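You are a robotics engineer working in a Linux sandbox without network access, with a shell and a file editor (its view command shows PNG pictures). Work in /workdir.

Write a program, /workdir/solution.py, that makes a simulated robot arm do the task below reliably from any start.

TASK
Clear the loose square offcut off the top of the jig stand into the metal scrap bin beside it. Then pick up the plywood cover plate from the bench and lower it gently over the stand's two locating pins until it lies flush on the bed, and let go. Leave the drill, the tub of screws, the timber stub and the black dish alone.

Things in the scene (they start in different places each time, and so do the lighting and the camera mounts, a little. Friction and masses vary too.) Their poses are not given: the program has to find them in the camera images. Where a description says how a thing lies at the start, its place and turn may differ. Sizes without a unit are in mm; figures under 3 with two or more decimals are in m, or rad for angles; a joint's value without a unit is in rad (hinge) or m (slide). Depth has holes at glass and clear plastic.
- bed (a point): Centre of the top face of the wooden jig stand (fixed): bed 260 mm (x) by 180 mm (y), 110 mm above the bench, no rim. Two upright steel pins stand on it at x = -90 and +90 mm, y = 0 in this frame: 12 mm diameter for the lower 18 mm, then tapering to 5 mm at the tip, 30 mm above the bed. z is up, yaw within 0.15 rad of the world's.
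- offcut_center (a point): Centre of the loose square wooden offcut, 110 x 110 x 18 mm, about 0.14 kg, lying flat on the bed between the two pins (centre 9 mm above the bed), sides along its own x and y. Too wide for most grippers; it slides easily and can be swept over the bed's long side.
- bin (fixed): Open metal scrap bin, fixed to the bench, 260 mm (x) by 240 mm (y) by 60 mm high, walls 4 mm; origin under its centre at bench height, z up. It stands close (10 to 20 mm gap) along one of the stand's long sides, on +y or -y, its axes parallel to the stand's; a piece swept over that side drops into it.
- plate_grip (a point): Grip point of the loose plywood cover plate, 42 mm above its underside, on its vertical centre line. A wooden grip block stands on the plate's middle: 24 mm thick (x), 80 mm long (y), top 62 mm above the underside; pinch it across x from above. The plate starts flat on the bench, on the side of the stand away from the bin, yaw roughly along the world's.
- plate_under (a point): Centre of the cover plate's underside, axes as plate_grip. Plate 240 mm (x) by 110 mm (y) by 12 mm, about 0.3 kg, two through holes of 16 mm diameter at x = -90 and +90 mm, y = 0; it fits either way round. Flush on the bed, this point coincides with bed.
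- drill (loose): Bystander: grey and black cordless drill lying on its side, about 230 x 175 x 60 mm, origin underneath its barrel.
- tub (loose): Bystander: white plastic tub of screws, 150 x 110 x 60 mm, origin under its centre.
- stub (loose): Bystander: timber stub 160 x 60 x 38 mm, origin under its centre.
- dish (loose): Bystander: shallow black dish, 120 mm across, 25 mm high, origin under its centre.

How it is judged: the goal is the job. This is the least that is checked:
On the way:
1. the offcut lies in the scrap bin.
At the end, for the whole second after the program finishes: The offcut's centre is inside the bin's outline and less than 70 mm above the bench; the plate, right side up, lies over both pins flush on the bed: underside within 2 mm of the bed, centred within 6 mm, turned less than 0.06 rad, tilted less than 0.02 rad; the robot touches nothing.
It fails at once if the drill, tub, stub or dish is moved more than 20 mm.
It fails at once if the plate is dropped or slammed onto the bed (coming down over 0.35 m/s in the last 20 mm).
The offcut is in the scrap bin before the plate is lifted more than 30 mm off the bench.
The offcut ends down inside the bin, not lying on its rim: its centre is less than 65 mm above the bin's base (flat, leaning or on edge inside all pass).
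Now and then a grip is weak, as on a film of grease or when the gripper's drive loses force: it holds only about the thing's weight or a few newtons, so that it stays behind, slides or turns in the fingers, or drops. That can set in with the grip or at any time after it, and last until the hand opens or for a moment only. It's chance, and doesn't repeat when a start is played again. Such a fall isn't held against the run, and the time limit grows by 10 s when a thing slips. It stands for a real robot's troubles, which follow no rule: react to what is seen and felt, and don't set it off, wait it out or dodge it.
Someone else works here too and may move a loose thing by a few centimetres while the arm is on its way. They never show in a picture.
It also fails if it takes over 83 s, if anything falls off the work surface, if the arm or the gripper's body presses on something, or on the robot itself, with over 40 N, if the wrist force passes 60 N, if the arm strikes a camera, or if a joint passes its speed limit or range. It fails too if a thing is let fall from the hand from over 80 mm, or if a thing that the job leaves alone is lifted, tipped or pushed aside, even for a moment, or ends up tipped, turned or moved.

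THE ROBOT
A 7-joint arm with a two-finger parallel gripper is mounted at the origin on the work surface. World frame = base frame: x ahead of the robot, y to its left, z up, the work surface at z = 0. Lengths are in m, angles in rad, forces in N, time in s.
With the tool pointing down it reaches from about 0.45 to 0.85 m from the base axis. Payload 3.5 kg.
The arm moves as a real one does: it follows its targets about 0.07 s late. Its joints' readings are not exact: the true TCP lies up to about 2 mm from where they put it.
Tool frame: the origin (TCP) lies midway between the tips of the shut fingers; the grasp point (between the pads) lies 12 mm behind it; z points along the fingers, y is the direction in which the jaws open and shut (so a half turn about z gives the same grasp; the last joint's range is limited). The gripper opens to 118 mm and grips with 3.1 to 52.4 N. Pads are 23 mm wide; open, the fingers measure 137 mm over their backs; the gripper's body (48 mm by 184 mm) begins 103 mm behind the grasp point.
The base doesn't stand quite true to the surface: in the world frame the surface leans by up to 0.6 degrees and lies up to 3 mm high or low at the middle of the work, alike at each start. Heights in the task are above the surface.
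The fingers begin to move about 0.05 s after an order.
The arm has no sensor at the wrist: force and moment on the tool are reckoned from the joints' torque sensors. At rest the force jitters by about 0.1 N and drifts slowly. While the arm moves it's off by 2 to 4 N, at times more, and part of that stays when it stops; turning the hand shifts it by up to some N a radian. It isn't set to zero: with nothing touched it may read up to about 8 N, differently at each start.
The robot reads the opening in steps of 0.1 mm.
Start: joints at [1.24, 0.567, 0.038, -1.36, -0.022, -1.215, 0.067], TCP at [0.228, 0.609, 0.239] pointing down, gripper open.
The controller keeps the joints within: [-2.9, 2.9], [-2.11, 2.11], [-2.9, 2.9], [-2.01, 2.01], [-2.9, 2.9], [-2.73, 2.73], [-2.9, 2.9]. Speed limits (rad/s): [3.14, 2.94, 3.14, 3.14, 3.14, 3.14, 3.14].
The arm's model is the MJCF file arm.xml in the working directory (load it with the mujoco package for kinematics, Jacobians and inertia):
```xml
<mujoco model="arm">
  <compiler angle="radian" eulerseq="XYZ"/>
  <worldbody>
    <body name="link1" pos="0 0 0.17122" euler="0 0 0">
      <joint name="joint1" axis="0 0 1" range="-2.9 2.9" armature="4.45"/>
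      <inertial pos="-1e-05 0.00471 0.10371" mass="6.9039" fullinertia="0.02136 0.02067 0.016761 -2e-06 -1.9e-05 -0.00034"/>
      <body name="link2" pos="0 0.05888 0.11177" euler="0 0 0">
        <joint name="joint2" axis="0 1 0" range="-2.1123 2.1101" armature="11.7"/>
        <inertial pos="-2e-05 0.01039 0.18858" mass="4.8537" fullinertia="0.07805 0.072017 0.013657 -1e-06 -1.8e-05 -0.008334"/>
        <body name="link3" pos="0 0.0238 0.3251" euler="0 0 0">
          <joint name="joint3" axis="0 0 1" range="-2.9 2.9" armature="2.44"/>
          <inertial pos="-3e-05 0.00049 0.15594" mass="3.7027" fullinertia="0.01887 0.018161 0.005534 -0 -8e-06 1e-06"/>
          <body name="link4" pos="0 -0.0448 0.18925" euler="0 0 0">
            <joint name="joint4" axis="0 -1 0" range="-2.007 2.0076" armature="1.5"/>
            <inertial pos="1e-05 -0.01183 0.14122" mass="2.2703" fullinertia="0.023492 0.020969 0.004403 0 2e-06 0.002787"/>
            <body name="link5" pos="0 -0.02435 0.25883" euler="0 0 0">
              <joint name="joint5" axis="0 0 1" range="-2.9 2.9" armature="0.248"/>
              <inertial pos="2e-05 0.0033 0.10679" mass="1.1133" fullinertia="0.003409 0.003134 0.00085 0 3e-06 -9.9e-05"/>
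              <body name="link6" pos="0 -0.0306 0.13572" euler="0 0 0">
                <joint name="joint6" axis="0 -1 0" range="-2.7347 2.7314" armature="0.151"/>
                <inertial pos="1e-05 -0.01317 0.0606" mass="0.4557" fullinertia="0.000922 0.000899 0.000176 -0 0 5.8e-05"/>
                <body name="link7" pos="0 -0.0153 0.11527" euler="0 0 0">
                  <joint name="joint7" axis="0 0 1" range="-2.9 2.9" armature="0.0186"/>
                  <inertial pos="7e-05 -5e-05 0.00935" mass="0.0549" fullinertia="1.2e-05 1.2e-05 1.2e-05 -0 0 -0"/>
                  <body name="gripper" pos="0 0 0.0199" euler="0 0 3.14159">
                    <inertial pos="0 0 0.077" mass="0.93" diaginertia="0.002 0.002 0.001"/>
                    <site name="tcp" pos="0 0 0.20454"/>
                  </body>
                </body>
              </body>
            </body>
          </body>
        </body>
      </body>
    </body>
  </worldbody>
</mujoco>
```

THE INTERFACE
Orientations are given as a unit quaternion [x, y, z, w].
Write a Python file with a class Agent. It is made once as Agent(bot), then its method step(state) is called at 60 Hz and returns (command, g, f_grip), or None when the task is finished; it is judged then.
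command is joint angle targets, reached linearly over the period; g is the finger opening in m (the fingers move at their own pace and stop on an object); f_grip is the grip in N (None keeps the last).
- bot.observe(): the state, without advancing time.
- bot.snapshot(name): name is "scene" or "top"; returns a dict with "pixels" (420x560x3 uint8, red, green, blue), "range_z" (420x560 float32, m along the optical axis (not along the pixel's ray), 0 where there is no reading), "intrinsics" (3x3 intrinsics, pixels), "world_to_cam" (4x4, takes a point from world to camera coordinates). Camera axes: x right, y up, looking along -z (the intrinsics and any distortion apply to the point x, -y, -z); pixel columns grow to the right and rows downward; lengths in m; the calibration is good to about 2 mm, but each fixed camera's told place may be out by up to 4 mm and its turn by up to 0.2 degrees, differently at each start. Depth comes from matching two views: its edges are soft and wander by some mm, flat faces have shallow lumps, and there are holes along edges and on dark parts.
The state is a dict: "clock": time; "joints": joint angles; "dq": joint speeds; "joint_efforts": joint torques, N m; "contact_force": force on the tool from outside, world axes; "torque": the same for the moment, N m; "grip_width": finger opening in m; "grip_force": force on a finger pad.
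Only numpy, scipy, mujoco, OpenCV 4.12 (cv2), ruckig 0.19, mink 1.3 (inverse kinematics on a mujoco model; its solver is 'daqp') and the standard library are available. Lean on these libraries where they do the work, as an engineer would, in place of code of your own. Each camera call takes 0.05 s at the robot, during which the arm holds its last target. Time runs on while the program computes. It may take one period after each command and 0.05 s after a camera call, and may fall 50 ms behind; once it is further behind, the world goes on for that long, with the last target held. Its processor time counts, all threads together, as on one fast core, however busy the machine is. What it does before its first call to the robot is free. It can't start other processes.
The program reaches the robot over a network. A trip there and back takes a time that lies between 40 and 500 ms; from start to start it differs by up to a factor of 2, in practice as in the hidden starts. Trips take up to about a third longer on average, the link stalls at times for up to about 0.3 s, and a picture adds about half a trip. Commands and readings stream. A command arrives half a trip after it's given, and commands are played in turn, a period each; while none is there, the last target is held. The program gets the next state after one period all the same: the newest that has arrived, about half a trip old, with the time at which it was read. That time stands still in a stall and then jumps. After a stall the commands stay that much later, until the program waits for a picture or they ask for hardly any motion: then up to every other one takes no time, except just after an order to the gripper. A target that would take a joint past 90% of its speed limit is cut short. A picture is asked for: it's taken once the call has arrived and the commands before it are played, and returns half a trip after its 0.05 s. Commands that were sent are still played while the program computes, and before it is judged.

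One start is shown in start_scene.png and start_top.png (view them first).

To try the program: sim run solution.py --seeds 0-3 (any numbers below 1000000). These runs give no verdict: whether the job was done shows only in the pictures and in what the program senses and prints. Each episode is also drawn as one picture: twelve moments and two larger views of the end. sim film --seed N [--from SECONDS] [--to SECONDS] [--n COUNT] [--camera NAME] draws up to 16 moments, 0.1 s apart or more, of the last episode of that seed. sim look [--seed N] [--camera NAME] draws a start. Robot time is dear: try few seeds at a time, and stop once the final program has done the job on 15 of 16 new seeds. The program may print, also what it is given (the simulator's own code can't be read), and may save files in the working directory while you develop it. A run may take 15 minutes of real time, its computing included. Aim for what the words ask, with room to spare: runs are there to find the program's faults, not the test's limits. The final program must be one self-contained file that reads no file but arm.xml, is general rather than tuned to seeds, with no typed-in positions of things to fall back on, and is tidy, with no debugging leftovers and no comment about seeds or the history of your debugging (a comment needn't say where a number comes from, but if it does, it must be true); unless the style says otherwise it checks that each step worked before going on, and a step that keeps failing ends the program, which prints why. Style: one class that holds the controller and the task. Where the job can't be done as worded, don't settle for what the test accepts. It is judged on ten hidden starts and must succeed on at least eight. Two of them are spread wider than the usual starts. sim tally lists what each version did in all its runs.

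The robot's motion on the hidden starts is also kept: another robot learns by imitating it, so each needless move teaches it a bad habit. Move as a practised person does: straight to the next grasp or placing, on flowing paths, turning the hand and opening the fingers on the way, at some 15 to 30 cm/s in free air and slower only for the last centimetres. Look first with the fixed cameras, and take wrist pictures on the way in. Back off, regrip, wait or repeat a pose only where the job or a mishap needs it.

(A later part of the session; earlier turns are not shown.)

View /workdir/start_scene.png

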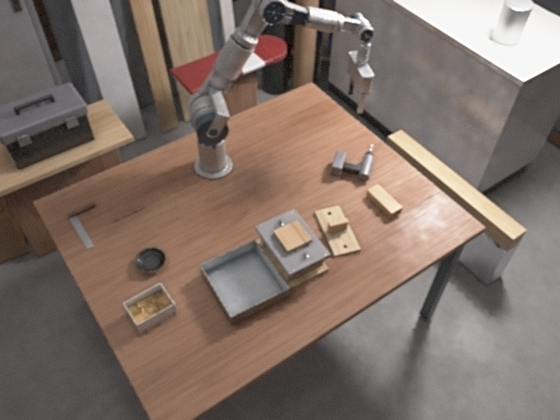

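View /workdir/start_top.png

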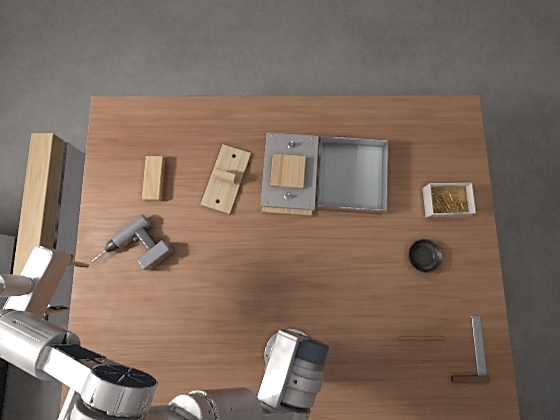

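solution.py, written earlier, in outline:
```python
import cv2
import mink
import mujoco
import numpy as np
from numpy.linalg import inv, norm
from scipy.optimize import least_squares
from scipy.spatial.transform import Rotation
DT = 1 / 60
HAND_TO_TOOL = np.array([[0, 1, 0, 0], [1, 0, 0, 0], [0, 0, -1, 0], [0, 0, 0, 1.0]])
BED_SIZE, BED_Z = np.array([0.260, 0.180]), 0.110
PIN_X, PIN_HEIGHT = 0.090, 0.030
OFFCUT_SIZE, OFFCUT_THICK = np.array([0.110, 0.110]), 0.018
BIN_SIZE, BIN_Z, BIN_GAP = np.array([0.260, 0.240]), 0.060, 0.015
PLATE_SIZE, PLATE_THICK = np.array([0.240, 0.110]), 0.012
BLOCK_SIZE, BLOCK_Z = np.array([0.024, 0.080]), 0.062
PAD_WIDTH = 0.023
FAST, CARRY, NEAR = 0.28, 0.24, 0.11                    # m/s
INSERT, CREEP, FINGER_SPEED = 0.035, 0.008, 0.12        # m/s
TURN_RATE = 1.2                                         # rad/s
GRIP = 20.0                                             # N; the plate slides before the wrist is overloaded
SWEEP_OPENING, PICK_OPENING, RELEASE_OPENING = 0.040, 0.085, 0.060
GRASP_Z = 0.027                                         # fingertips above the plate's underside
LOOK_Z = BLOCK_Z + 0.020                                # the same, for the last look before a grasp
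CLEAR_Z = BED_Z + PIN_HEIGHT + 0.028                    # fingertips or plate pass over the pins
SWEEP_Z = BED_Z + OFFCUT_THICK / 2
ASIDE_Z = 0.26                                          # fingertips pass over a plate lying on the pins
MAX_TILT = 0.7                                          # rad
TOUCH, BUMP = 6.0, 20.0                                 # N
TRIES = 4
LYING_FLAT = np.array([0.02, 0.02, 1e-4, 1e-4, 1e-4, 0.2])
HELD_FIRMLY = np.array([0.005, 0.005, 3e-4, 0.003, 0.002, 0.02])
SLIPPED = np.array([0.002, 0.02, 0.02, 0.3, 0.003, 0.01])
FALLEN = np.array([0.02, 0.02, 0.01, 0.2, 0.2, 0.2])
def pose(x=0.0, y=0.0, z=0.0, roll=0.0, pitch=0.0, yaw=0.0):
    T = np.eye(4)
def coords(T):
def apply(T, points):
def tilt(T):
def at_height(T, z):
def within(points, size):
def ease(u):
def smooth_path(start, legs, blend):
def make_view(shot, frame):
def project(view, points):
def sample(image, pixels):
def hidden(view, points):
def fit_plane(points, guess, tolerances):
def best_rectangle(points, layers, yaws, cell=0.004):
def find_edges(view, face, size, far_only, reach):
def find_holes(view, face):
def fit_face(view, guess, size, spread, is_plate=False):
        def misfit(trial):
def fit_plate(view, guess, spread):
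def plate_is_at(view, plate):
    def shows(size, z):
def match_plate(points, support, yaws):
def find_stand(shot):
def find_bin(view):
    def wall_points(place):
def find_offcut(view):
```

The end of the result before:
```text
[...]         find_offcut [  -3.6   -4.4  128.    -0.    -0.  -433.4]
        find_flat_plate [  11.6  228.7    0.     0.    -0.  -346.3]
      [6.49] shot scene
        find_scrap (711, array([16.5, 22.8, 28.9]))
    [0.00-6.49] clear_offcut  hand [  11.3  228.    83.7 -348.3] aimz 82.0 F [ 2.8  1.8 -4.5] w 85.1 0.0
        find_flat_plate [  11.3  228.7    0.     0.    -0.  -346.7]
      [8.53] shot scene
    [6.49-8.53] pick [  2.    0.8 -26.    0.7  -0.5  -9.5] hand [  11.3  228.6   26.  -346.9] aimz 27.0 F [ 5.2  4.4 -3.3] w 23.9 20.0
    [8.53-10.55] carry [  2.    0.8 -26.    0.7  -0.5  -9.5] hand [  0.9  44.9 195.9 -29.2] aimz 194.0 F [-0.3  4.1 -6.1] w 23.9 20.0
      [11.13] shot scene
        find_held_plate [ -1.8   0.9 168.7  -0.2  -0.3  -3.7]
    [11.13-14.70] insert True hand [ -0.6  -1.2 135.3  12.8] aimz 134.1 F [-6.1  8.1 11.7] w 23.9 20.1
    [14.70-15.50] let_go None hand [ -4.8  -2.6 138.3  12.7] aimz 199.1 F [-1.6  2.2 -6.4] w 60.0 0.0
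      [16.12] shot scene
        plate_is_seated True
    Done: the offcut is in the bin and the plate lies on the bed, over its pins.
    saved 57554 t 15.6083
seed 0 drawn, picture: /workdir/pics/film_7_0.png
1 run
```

View /workdir/pics/film_7_0.png

```bash
cd /workdir; cat > an.py <<'E'
import sys,pickle
from solution import *
np.set_printoptions(precision=1,suppress=True,linewidth=200)
D=pickle.load(open(f'data/r{sys.argv[1]}.pkl','rb'))
A=Agent(None);A.stand=D['stand']
def H(q): A.measured.update(q);return coords(A.hand_of(A.measured))*1e3
if len(sys.argv)>2:
  t0,t1,k=map(float,sys.argv[2:5])
  for i,(st,q,g,ph) in enumerate(D['log']):
    if t0<=st['clock']<=t1 and i%k==0: print(i,ph[:6],f"{st['clock']:.2f}",'cmd',H(q)[:3],'meas',H(st['joints']),'F',st['contact_force'],g,round(st['grip_width']*1e3,1),round(st['grip_force'],1))
ims=[]
for n,s,st in D['shots']:
    v=make_view(s,D['frames'][n]);u,w=project(v,np.array([0,-np.sign(D['bin'][1,3])*.03,.1])).astype(int)
    ims.append(cv2.resize(s['pixels'][w-70:w+60,u-85:u+85,::-1],None,fx=4,fy=4,interpolation=cv2.INTER_CUBIC))
ims=ims[2:]
while len(ims)%2: ims.append(ims[0]*0)
cv2.imwrite('z.png',np.vstack([np.hstack(ims[i:i+2]) for i in range(0,len(ims),2)]))
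E
python an.py 57554 0 17 6
```

View /workdir/z.png

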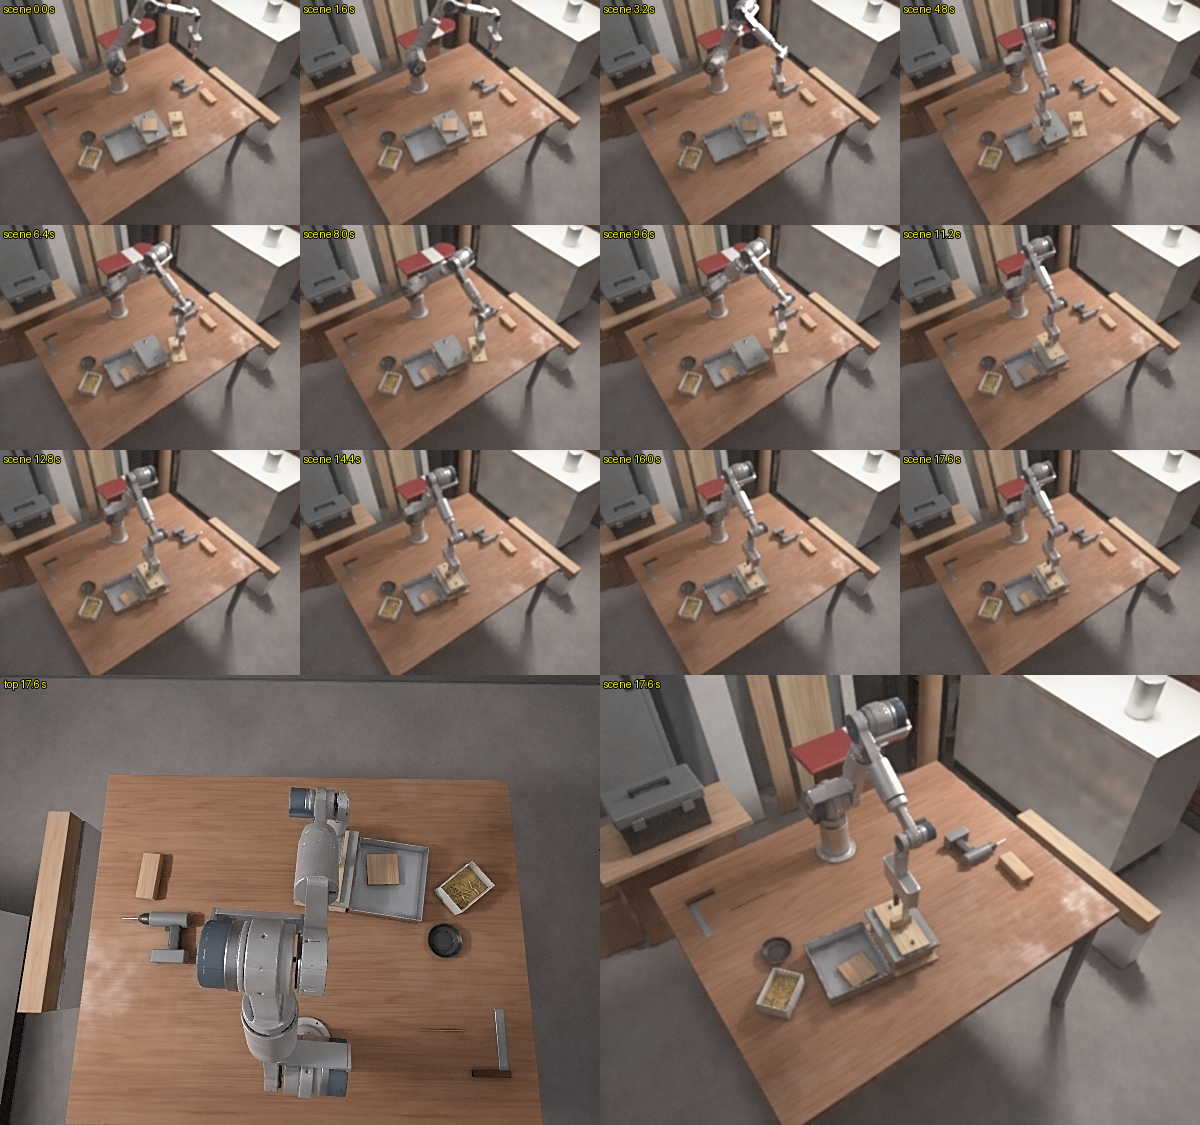

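```text
0 clear_ 0.00 cmd [-442.8  611.6  235. ] meas [-442.8  611.6  235.    -4.     0.3 -209.8] F [ 2.4  2.3 -3.6] 0.04 117.9 0.0
6 clear_ 1.19 cmd [-441.2  609.8  234.5] meas [-442.8  611.7  235.7   -2.8    0.3 -209.8] F [ 2.3  1.8 -4.2] 0.04 117.9 0.0
12 clear_ 1.32 cmd [-431.9  599.6  232.2] meas [-442.8  611.6  235.7   -2.8    0.3 -209.7] F [ 2.4  1.8 -4.3] 0.04 117.9 0.0
18 clear_ 1.38 cmd [-414.9  581.   227.9] meas [-442.8  611.7  235.7   -2.8    0.3 -209.7] F [ 2.4  1.8 -4.2] 0.04 117.9 0.0
24 clear_ 1.50 cmd [-396.3  560.6  223.2] meas [-442.8  611.6  235.7   -2.8    0.3 -209.7] F [ 2.4  1.9 -4.3] 0.04 114.1 0.0
30 clear_ 1.62 cmd [-377.7  540.3  218.5] meas [-440.6  610.8  236.2   -2.2   -0.2 -208.2] F [ 2.3  2.5 -4. ] 0.04 90.9 0.0
36 clear_ 1.68 cmd [-359.   519.9  213.8] meas [-438.8  608.4  234.9   -0.2    0.6 -204.1] F [ 0.8  5.6 -3.9] 0.04 75.8 0.0
42 clear_ 1.82 cmd [-340.4  499.5  209. ] meas [-421.3  586.3  228.8   -2.7    0.5 -200.9] F [ 2.2  3.4 -4.9] 0.04 46.3 0.0
48 clear_ 1.92 cmd [-321.8  479.1  204.3] meas [-401.4  565.5  225.2   -1.6   -0.6 -203.2] F [ 2.4  3.9 -5.1] 0.04 40.7 0.0
54 clear_ 1.98 cmd [-303.2  458.7  199.6] meas [-388.5  551.9  222.4   -1.    -0.8 -204. ] F [ 2.6  4.9 -5.1] 0.04 40.2 0.0
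60 clear_ 2.09 cmd [-284.6  438.4  194.9] meas [-368.1  529.9  217.3   -0.8   -0.8 -204.3] F [ 0.2  4.2 -6. ] 0.04 40.0 0.0
66 clear_ 2.20 cmd [-266.   418.   190.2] meas [-347.8  507.9  212.2   -0.7   -0.9 -204.5] F [ 0.4  5.1 -4.4] 0.04 40.0 0.0
72 clear_ 2.30 cmd [-247.4  397.6  185.5] meas [-329.   487.7  207.4   -0.6   -1.  -204.7] F [-0.5  5.4 -4.3] 0.04 40.0 0.0
78 clear_ 2.38 cmd [-228.7  377.2  180.8] meas [-314.9  472.4  203.9   -0.5   -1.1 -204.8] F [-0.3  3.1 -5.9] 0.04 40.0 0.0
84 clear_ 2.48 cmd [-210.1  356.8  176.1] meas [-294.6  450.4  198.8   -0.4   -1.2 -205.1] F [ 1.4  2.8 -6. ] 0.04 40.0 0.0
90 clear_ 2.58 cmd [-191.5  336.5  171.3] meas [-277.4  431.8  194.4   -0.3   -1.3 -205.3] F [ 1.9  2.9 -3.4] 0.04 40.0 0.0
96 clear_ 2.72 cmd [-172.9  316.1  166.6] meas [-250.8  403.1  187.7   -0.1   -1.4 -205.6] F [ 0.2  4.2 -6. ] 0.04 40.0 0.0
102 clear_ 2.78 cmd [-154.3  295.7  161.9] meas [-238.2  389.5  184.6   -0.1   -1.5 -205.8] F [ 0.8  4.3 -5.2] 0.04 40.0 0.0
108 clear_ 2.91 cmd [-135.7  275.3  157.2] meas [-214.7  364.2  179.3    1.    -2.1 -206.2] F [ 2.4  3.  -4.5] 0.04 40.0 0.0
114 clear_ 2.99 cmd [-117.1  254.9  152.5] meas [-198.7  347.3  176.8    3.3   -3.7 -206.9] F [ 0.9  4.8 -5.3] 0.04 40.0 0.0
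120 clear_ 3.11 cmd [-98.4 234.6 147.8] meas [-176.   323.2  173.1    5.8   -6.3 -208.6] F [ 2.3  3.9 -5.2] 0.04 40.0 0.0
126 clear_ 3.21 cmd [-79.8 214.2 143.1] meas [-156.7  301.9  168.6    5.4   -7.2 -211.1] F [ 1.1  3.  -4.5] 0.04 40.0 0.0
132 clear_ 3.31 cmd [-61.2 193.8 138.3] meas [-138.4  279.4  163.3    3.1   -6.7 -214.5] F [ 0.7  3.4 -5.4] 0.04 40.0 0.0
138 clear_ 3.41 cmd [-42.6 173.4 133.6] meas [-122.4  256.6  156.9   -1.3   -2.7 -216.9] F [-1.1  3.9 -5. ] 0.04 40.0 0.0
144 clear_ 3.48 cmd [-24.  153.1 128.9] meas [-109.5  241.2  152.8   -1.8   -0.9 -217.7] F [-0.6  5.  -3.2] 0.04 40.0 0.0
150 clear_ 3.62 cmd [ -5.5 132.6 124.2] meas [ -85.1  214.9  146.6   -0.1    0.  -219.5] F [ 0.7  1.7 -6.5] 0.04 40.0 0.0
156 clear_ 3.70 cmd [  9.1 110.6 120.5] meas [ -69.7  198.3  142.7    0.7    0.5 -220.5] F [ 0.8  4.1 -5. ] 0.04 40.0 0.0
162 clear_ 3.82 cmd [ 14.6  85.  119.1] meas [ -47.5  174.8  137.2    1.5   -1.2 -220.6] F [ 2.4  2.  -3.8] 0.04 40.0 0.0
168 clear_ 3.91 cmd [ 12.5  58.6 119. ] meas [ -29.3  156.7  133.     3.3   -4.2 -220.9] F [ 1.2  4.  -4.6] 0.04 40.0 0.0
174 clear_ 4.01 cmd [  6.1  35.4 119. ] meas [  -9.8  136.6  128.4    4.7   -7.  -221. ] F [ 0.9  4.9 -4. ] 0.04 40.0 0.0
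180 clear_ 4.09 cmd [  1.1  11.6 119. ] meas [   4.   119.   124.5    4.4   -6.8 -220.9] F [ 1.9  5.4 -4.8] 0.04 40.0 0.0
186 clear_ 4.22 cmd [  0.8 -15.6 119. ] meas [  14.2   88.5  121.1    3.4   -5.2 -218.5] F [ 3.5  4.7 -4.4] 0.04 40.0 0.0
192 clear_ 4.31 cmd [  1.8 -43.5 119. ] meas [  14.6   64.   120.4    1.3   -2.4 -196.7] F [ 2.1  6.1 -5.9] 0.04 40.0 0.4
198 clear_ 4.42 cmd [  2.  -68.9 120.1] meas [   7.9   37.7  119.7    0.2   -0.8 -117.3] F [ 0.9  4.9 -6.1] 0.04 40.0 0.1
204 clear_ 4.48 cmd [  2.  -76.8 128.2] meas [  3.5  22.9 120.3   0.9  -1.  -60.6] F [ 0.4  5.3 -3.1] 0.04 40.0 0.1
210 clear_ 4.62 cmd [  2.  -62.6 144. ] meas [  1.6 -10.9 121.5   1.8  -2.9  -7. ] F [-1.5  4.1 -4.1] 0.04 40.0 0.1
216 clear_ 4.72 cmd [  2.2 -39.3 154.6] meas [  1.6 -37.5 121.5   1.6  -3.1   1.8] F [ 1.   3.9 -2.9] 0.04 40.0 0.1
222 clear_ 4.80 cmd [  2.6 -12.4 155.6] meas [  1.1 -59.1 121.8   0.9  -3.9   4.2] F [-1.1  3.6 -5.7] 0.04 40.0 0.0
228 clear_ 4.90 cmd [  3.   15.5 153.9] meas [  0.9 -76.4 125.   -1.5  -1.6  -0.7] F [-0.3  1.5 -6.7] 0.04 40.0 0.0
234 clear_ 5.01 cmd [  3.5  43.5 152.2] meas [  0.1 -70.4 137.7  -1.2   4.2  -6.5] F [-1.2  0.3 -6.8] 0.04 40.0 0.0
240 clear_ 5.11 cmd [  4.   71.4 150.4] meas [  2.  -48.1 152.4  -0.6  -1.5 -16.2] F [-1.3  1.3 -3.9] 0.085 40.0 0.0
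246 clear_ 5.22 cmd [  4.5  98.9 147.2] meas [  3.  -18.3 156.7   0.3  -4.4 -40.3] F [ 0.2  1.1 -3.2] 0.085 40.0 0.0
252 clear_ 5.31 cmd [  5.5 124.9 138.8] meas [  3.2   7.9 157.2   1.   -6.1 -66.3] F [ 2.4  2.4 -6.2] 0.085 40.0 0.0
258 clear_ 5.42 cmd [  6.9 149.6 126. ] meas [  3.9  38.5 155.8   1.7  -6.7 -98.5] F [-0.3  1.  -4.2] 0.085 40.0 0.0
264 clear_ 5.52 cmd [  8.3 174.  112.4] meas [   4.7   66.6  153.9    2.5   -7.3 -128.5] F [ 1.3  0.5 -4.8] 0.085 51.0 0.0
270 clear_ 5.60 cmd [  9.8 198.3  98.9] meas [   5.2   89.8  151.9    3.    -7.2 -153.8] F [ 0.1  3.2 -3.6] 0.085 68.9 0.0
276 clear_ 5.71 cmd [ 11.  218.8  87.6] meas [   4.6  118.2  145.2    1.6   -2.7 -188.7] F [ 2.7  0.7 -4.1] 0.085 83.3 0.0
282 clear_ 5.81 cmd [ 11.5 227.8  82.5] meas [   5.3  142.8  133.     0.7   -0.8 -223.7] F [ 0.6  4.1 -5. ] 0.085 84.8 0.0
288 clear_ 5.88 cmd [ 11.6 228.7  82. ] meas [   6.3  160.9  122.4    0.1    0.1 -250.7] F [ 2.7  1.2 -3.8] 0.085 84.9 0.0
294 pick 6.57 cmd [ 11.6 228.7  82. ] meas [  11.6  228.2   83.8    1.5   -0.6 -348.4] F [ 2.5  1.8 -4.5] 0.085 85.1 0.0
300 pick 6.67 cmd [ 11.5 228.7  80.6] meas [  11.6  228.2   83.2    1.1   -0.3 -348.6] F [ 2.6  2.5 -4.3] 0.085 85.1 0.0
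306 pick 6.76 cmd [ 11.4 228.7  74.2] meas [  11.5  228.2   82.5    0.6    0.3 -348.7] F [ 2.4  3.  -4.4] 0.085 85.1 0.0
312 pick 6.86 cmd [ 11.3 228.7  63.8] meas [  11.5  228.2   82.2    0.4    0.4 -348.8] F [ 2.1  3.1 -4.7] 0.085 85.1 0.0
318 pick 6.96 cmd [ 11.3 228.7  52.8] meas [  11.8  227.8   82.2   -0.4   -0.6 -348.3] F [ 1.8  2.9 -4.5] 0.085 85.1 0.0
324 pick 7.05 cmd [ 11.3 228.7  41.8] meas [  12.6  228.1   82.     0.2   -2.6 -348. ] F [ 1.3  2.4 -4.5] 0.085 85.1 0.0
330 pick 7.12 cmd [ 11.3 228.7  32.2] meas [  13.9  229.9   79.8    3.4   -4.8 -346.5] F [ 0.9  3.7 -2.7] 0.085 85.1 0.0
336 pick 7.25 cmd [ 11.3 228.7  27.6] meas [  14.5  231.9   68.4    5.4   -5.8 -344.5] F [ 3.6  2.8 -5.3] 0.085 85.1 0.0
342 pick 7.36 cmd [ 11.3 228.7  27. ] meas [  12.3  231.    54.3    1.8   -1.8 -344.4] F [ 2.1  2.  -4.2] 0.085 85.1 0.0
348 pick 7.45 cmd [ 11.3 228.7  27. ] meas [  11.8  230.1   43.5    0.6   -0.7 -345.2] F [ 3.5  0.5 -5.4] 0.0 85.1 0.0
354 pick 7.57 cmd [ 11.3 228.7  27. ] meas [  11.4  229.2   31.8   -0.3    0.2 -346.1] F [ 3.8  3.7 -3.8] 0.0 85.1 0.0
360 pick 7.67 cmd [ 11.3 228.7  27. ] meas [  11.   228.8   26.5   -1.2    1.2 -346.5] F [ 4.3  4.2 -4.9] 0.0 85.1 0.0
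366 pick 7.77 cmd [ 11.3 228.7  27. ] meas [  11.2  228.7   26.1   -0.8    0.7 -346.7] F [ 4.4  4.3 -4.7] 0.0 85.1 0.0
372 pick 7.87 cmd [ 11.3 228.7  27. ] meas [  11.2  228.6   26.    -0.8    0.7 -346.7] F [ 4.4  4.4 -4.4] 0.0 72.4 0.0
378 pick 7.94 cmd [ 11.3 228.7  27. ] meas [  11.2  228.6   26.    -0.8    0.7 -346.7] F [ 4.5  4.5 -4.5] 0.0 56.2 0.0
384 carry 8.61 cmd [ 11.3 228.7  27.5] meas [  11.2  228.6   26.    -0.8    0.6 -346.9] F [ 4.4  4.5 -6.8] 0.0 23.9 20.0
390 carry 8.69 cmd [ 11.3 228.7  32. ] meas [  10.8  228.4   26.1   -1.     0.8 -346.8] F [ 4.3  4.8 -6.7] 0.0 23.9 20.0
396 carry 8.82 cmd [ 11.3 228.7  44.8] meas [  10.9  228.5   26.4   -0.7    0.5 -346.8] F [ 4.3  4.8 -7. ] 0.0 23.9 20.0
402 carry 8.89 cmd [ 11.3 228.7  65.3] meas [  11.   228.5   26.6   -0.5    0.3 -346.8] F [ 4.3  4.8 -6.9] 0.0 23.9 20.0
408 carry 9.01 cmd [ 11.3 228.7  89. ] meas [  11.2  228.7   27.3    0.4   -0.3 -347. ] F [ 3.4  3.5 -7.3] 0.0 23.9 20.0
414 carry 9.11 cmd [ 11.3 228.7 113. ] meas [  10.5  228.7   31.2    0.2    0.1 -346.3] F [ 3.1  2.8 -9. ] 0.0 23.9 20.0
420 carry 9.22 cmd [ 11.2 227.2 135.9] meas [   6.9  226.7   42.4   -5.9    6.1 -346.8] F [ 1.1  2.1 -8.8] 0.0 23.9 20.0
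426 carry 9.31 cmd [ 10.8 219.9 154.3] meas [   7.5  226.9   61.8   -5.1    5.  -346.8] F [ 2.3  2.  -8. ] 0.0 23.9 20.0
432 carry 9.41 cmd [  9.9 204.1 166.4] meas [   8.4  227.2   86.7   -3.1    3.  -346.8] F [ 1.   2.2 -8.6] 0.0 23.9 20.0
438 carry 9.45 cmd [  8.6 182.6 174.2] meas [   8.5  227.3   97.1   -2.6    2.5 -346.8] F [ 1.3  2.3 -8. ] 0.0 23.9 20.0
444 carry 9.61 cmd [  7.3 159.6 180.8] meas [   8.7  226.3  134.2   -1.6    1.7 -344.9] F [ 1.6  2.  -7. ] 0.0 23.9 20.0
450 carry 9.70 cmd [  5.9 136.5 187. ] meas [   9.1  222.   150.8    0.1   -0.3 -335.4] F [ 2.2  0.2 -5.9] 0.0 23.9 20.0
456 carry 9.82 cmd [  4.6 113.2 191.5] meas [   9.6  212.1  162.3    0.9    0.3 -306.4] F [ 2.6  4.2 -6.9] 0.0 23.9 20.0
462 carry 9.88 cmd [  3.2  89.5 193.5] meas [  11.7  200.8  170.1    4.2   -4.1 -280.1] F [ 2.   3.3 -5.8] 0.0 23.9 20.0
468 carry 10.02 cmd [  1.8  65.6 194. ] meas [  10.3  169.6  180.5    3.2   -5.1 -220.7] F [-0.5  3.1 -7.9] 0.0 23.9 20.0
474 carry 10.11 cmd [  0.5  41.8 194. ] meas [   9.2  147.9  186.4    2.6   -5.3 -178.7] F [ 1.2  5.4 -4.5] 0.0 23.9 20.0
480 carry 10.22 cmd [ -0.8  20.3 194. ] meas [   7.9  122.6  192.3    2.3   -5.8 -132.5] F [ 1.2  2.2 -7.9] 0.0 23.9 20.0
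486 carry 10.31 cmd [ -1.6   5.9 194. ] meas [  6.3 101.  195.3   1.3  -5.1 -99.5] F [ 1.6  3.1 -5.5] 0.0 23.9 20.0
492 carry 10.39 cmd [ -1.9   0.1 194. ] meas [  3.9  81.4 196.2  -0.4  -1.5 -73.4] F [ 0.3  5.2 -7.9] 0.0 23.9 20.0
498 carry 10.52 cmd [ -2.   -0.8 194. ] meas [  1.3  52.5 196.   -1.5   1.8 -38. ] F [ 0.   4.7 -7.6] 0.0 23.9 20.0
504 carry 10.59 cmd [ -2.   -0.8 194. ] meas [  0.4  35.6 195.9  -1.5   1.9 -18.9] F [ 1.1  4.  -6.1] 0.0 23.9 20.0
510 insert 11.23 cmd [ -1.9  -0.9 192.6] meas [ -1.8  -1.6 194.7  -1.   -0.3   8.8] F [-0.3  4.2 -6.6] 0.0 23.9 20.0
516 insert 11.33 cmd [ -1.1  -1.5 184.8] meas [ -1.8  -1.7 194.7  -0.9  -0.4   8.3] F [-0.7  4.  -6.8] 0.0 23.9 20.0
522 insert 11.44 cmd [ -0.2  -2.1 175.5] meas [ -1.8  -1.8 194.6  -0.8  -0.5   8.1] F [-0.7  4.1 -6.8] 0.0 23.9 20.0
528 insert 11.54 cmd [  0.1  -2.3 170.6] meas [ -1.8  -1.9 194.6  -0.7  -0.7   7.8] F [-0.6  4.3 -6.7] 0.0 23.9 20.0
534 insert 11.64 cmd [  0.1  -2.3 167.1] meas [ -1.1  -1.8 193.6  -0.5  -4.    8.8] F [-1.5  4.1 -4.9] 0.0 23.9 20.0
540 insert 11.72 cmd [  0.1  -2.3 163.6] meas [ -0.1  -1.9 188.2  -0.5  -5.9  10.5] F [ 1.4  3.2 -5. ] 0.0 23.9 20.0
546 insert 11.82 cmd [  0.1  -2.3 160.1] meas [ -0.4  -2.2 177.1  -0.8  -0.9  12.3] F [ 1.2  3.3 -8. ] 0.0 23.9 20.0
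552 insert 11.94 cmd [  0.1  -2.3 156.6] meas [ -0.1  -2.5 170.5  -0.9   0.9  12.8] F [ 2.3  3.4 -6.8] 0.0 23.9 20.0
558 insert 12.03 cmd [  0.1  -2.3 153.1] meas [  0.1  -2.6 167.7  -1.    0.   12.8] F [ 1.7  2.2 -7.3] 0.0 23.9 20.0
564 insert 12.11 cmd [  0.1  -2.3 149.6] meas [  0.2  -2.3 165.3  -0.9  -0.5  13.1] F [ 1.7  2.9 -6. ] 0.0 23.9 20.0
570 insert 12.23 cmd [  0.1  -2.3 146.1] meas [  0.1  -2.2 160.9  -0.9  -0.3  13.3] F [ 1.   3.1 -6.5] 0.0 23.9 20.0
576 insert 12.33 cmd [  0.1  -2.3 142.6] meas [ -0.   -2.  157.2  -0.6   0.3  13.1] F [-0.5  5.2 -4.9] 0.0 23.9 20.0
582 insert 12.43 cmd [  0.1  -2.3 139.6] meas [ -0.5  -1.5 153.6   0.1   1.5  12.7] F [-1.3  6.5 -4.3] 0.0 23.9 20.0
588 insert 12.54 cmd [  0.1  -2.3 138.3] meas [ -0.7  -1.2 149.6   0.4   1.9  12.9] F [-0.7  7.2 -4.7] 0.0 23.9 20.0
594 insert 12.64 cmd [  0.1  -2.3 137.5] meas [ -0.6  -1.1 146.1   0.5   1.8  13. ] F [-1.2  8.5 -4.3] 0.0 23.9 20.0
600 insert 12.72 cmd [  0.1  -2.3 136.7] meas [ -0.6  -1.  143.2   0.5   1.8  13.1] F [-1.2  8.7 -4.4] 0.0 23.9 20.0
606 insert 12.84 cmd [  0.1  -2.3 135.9] meas [ -0.5  -1.1 139.5   0.4   1.8  13.3] F [-0.1  8.6 -4.3] 0.0 23.9 20.0
612 insert 12.91 cmd [  0.1  -2.3 135.1] meas [ -0.6  -1.4 138.2   0.2   2.   12.6] F [-0.5  8.3 -4.1] 0.0 23.9 20.0
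618 insert 13.04 cmd [  0.1  -2.3 134.4] meas [ -0.6  -1.4 137.2   0.3   1.9  12.4] F [-0.3  7.9 -3.8] 0.0 23.9 20.0
624 insert 13.13 cmd [  0.1  -2.3 134.1] meas [ -0.6  -1.4 136.5   0.3   1.7  12.4] F [-0.4  8.1 -3.5] 0.0 23.9 20.0
630 insert 13.22 cmd [  0.1  -2.3 134.1] meas [ -0.6  -1.4 135.9   0.4   1.7  12.3] F [-1.4  8.9 -1.2] 0.0 23.9 20.0
636 insert 13.34 cmd [  0.1  -2.3 134.1] meas [ -0.6  -1.3 135.4   0.6   1.8  12.2] F [-4.7 10.2  4.1] 0.0 23.9 20.1
642 insert 13.43 cmd [  0.1  -2.3 134.1] meas [ -0.6  -1.2 135.3   0.5   1.8  12.7] F [-5.9  8.3 10.4] 0.0 23.9 20.1
648 insert 13.54 cmd [  0.1  -2.3 134.1] meas [ -0.6  -1.2 135.3   0.5   1.9  12.8] F [-6.2  8.1 11.7] 0.0 23.9 20.1
654 insert 13.62 cmd [  0.1  -2.3 134.1] meas [ -0.6  -1.2 135.3   0.5   1.9  12.8] F [-6.   8.2 11.6] 0.0 23.9 20.1
660 insert 13.72 cmd [  0.1  -2.3 134.1] meas [ -0.6  -1.2 135.3   0.5   1.8  12.8] F [-6.1  8.2 11.6] 0.0 23.9 20.1
666 insert 13.83 cmd [  0.1  -2.3 134.1] meas [ -0.6  -1.2 135.3   0.5   1.8  12.7] F [-6.2  8.2 11.6] 0.0 23.9 20.1
672 insert 13.94 cmd [  0.1  -2.3 134.1] meas [ -0.7  -1.2 135.3   0.5   1.9  12.7] F [-6.1  8.2 11.6] 0.0 23.9 20.1
678 insert 14.03 cmd [  0.1  -2.3 134.1] meas [ -0.6  -1.2 135.3   0.5   1.8  12.8] F [-6.1  8.3 11.7] 0.0 23.9 20.1
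684 insert 14.13 cmd [  0.1  -2.3 134.1] meas [ -0.6  -1.2 135.3   0.5   1.8  12.8] F [-6.   8.2 11.6] 0.0 23.9 20.1
690 insert 14.23 cmd [  0.1  -2.3 134.1] meas [ -0.6  -1.2 135.3   0.5   1.8  12.7] F [-6.1  8.2 11.7] 0.0 23.9 20.1
696 insert 14.32 cmd [  0.1  -2.3 134.1] meas [ -0.6  -1.2 135.3   0.5   1.8  12.7] F [-6.2  8.3 11.7] 0.0 23.9 20.1
702 insert 14.42 cmd [  0.1  -2.3 134.1] meas [ -0.6  -1.2 135.3   0.5   1.8  12.8] F [-6.1  8.4 11.7] 0.0 23.9 20.1
708 insert 14.54 cmd [  0.1  -2.3 134.1] meas [ -0.6  -1.2 135.3   0.5   1.8  12.7] F [-6.1  8.2 11.6] 0.0 23.9 20.1
714 insert 14.62 cmd [  0.1  -2.3 134.1] meas [ -0.6  -1.2 135.3   0.5   1.9  12.8] F [-6.1  8.2 11.7] 0.0 23.9 20.1
720 let_go 14.73 cmd [  0.1  -2.3 134.1] meas [ -0.6  -1.2 135.3   0.5   1.8  12.8] F [-6.   8.2 11.6] 0.06 23.9 20.1
726 let_go 14.84 cmd [  0.1  -2.3 134.1] meas [ -0.6  -1.2 135.3   0.5   1.8  12.8] F [-6.1  8.1 11.6] 0.06 23.9 20.1
732 let_go 14.93 cmd [  0.1  -2.3 134.3] meas [ -0.6  -1.2 135.3   0.5   1.8  12.8] F [-6.1  8.2 11.6] 0.06 23.9 20.1
738 let_go 15.03 cmd [  0.1  -2.3 138.4] meas [ -0.6  -1.2 135.3   0.5   1.8  12.7] F [-6.1  8.1 11.6] 0.06 23.9 20.1
744 let_go 15.14 cmd [  0.   -2.3 153.1] meas [  1.2  -1.9 134.7   0.1  -3.3  13.1] F [-1.   2.5 -2.8] 0.06 36.6 0.0
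750 let_go 15.23 cmd [  0.   -2.2 174.3] meas [  1.   -2.1 134.3  -0.1  -2.5  12.7] F [-0.5  2.4 -2.7] 0.06 54.6 0.0
756 let_go 15.34 cmd [  0.1  -2.2 191.7] meas [  1.   -2.1 134.2  -0.2  -2.4  12.7] F [-0.7  2.6 -2.7] 0.06 59.5 0.0
762 let_go 15.44 cmd [  0.1  -2.2 198.6] meas [ -1.   -2.3 134.5  -0.6   3.1  12.8] F [ 0.4  2.3 -4.8] 0.06 59.9 0.0
768 let_go 15.50 cmd [  0.1  -2.2 199.1] meas [ -4.8  -2.6 138.3  -1.3  13.   12.7] F [-1.6  2.2 -6.4] 0.06 60.0 0.0
```

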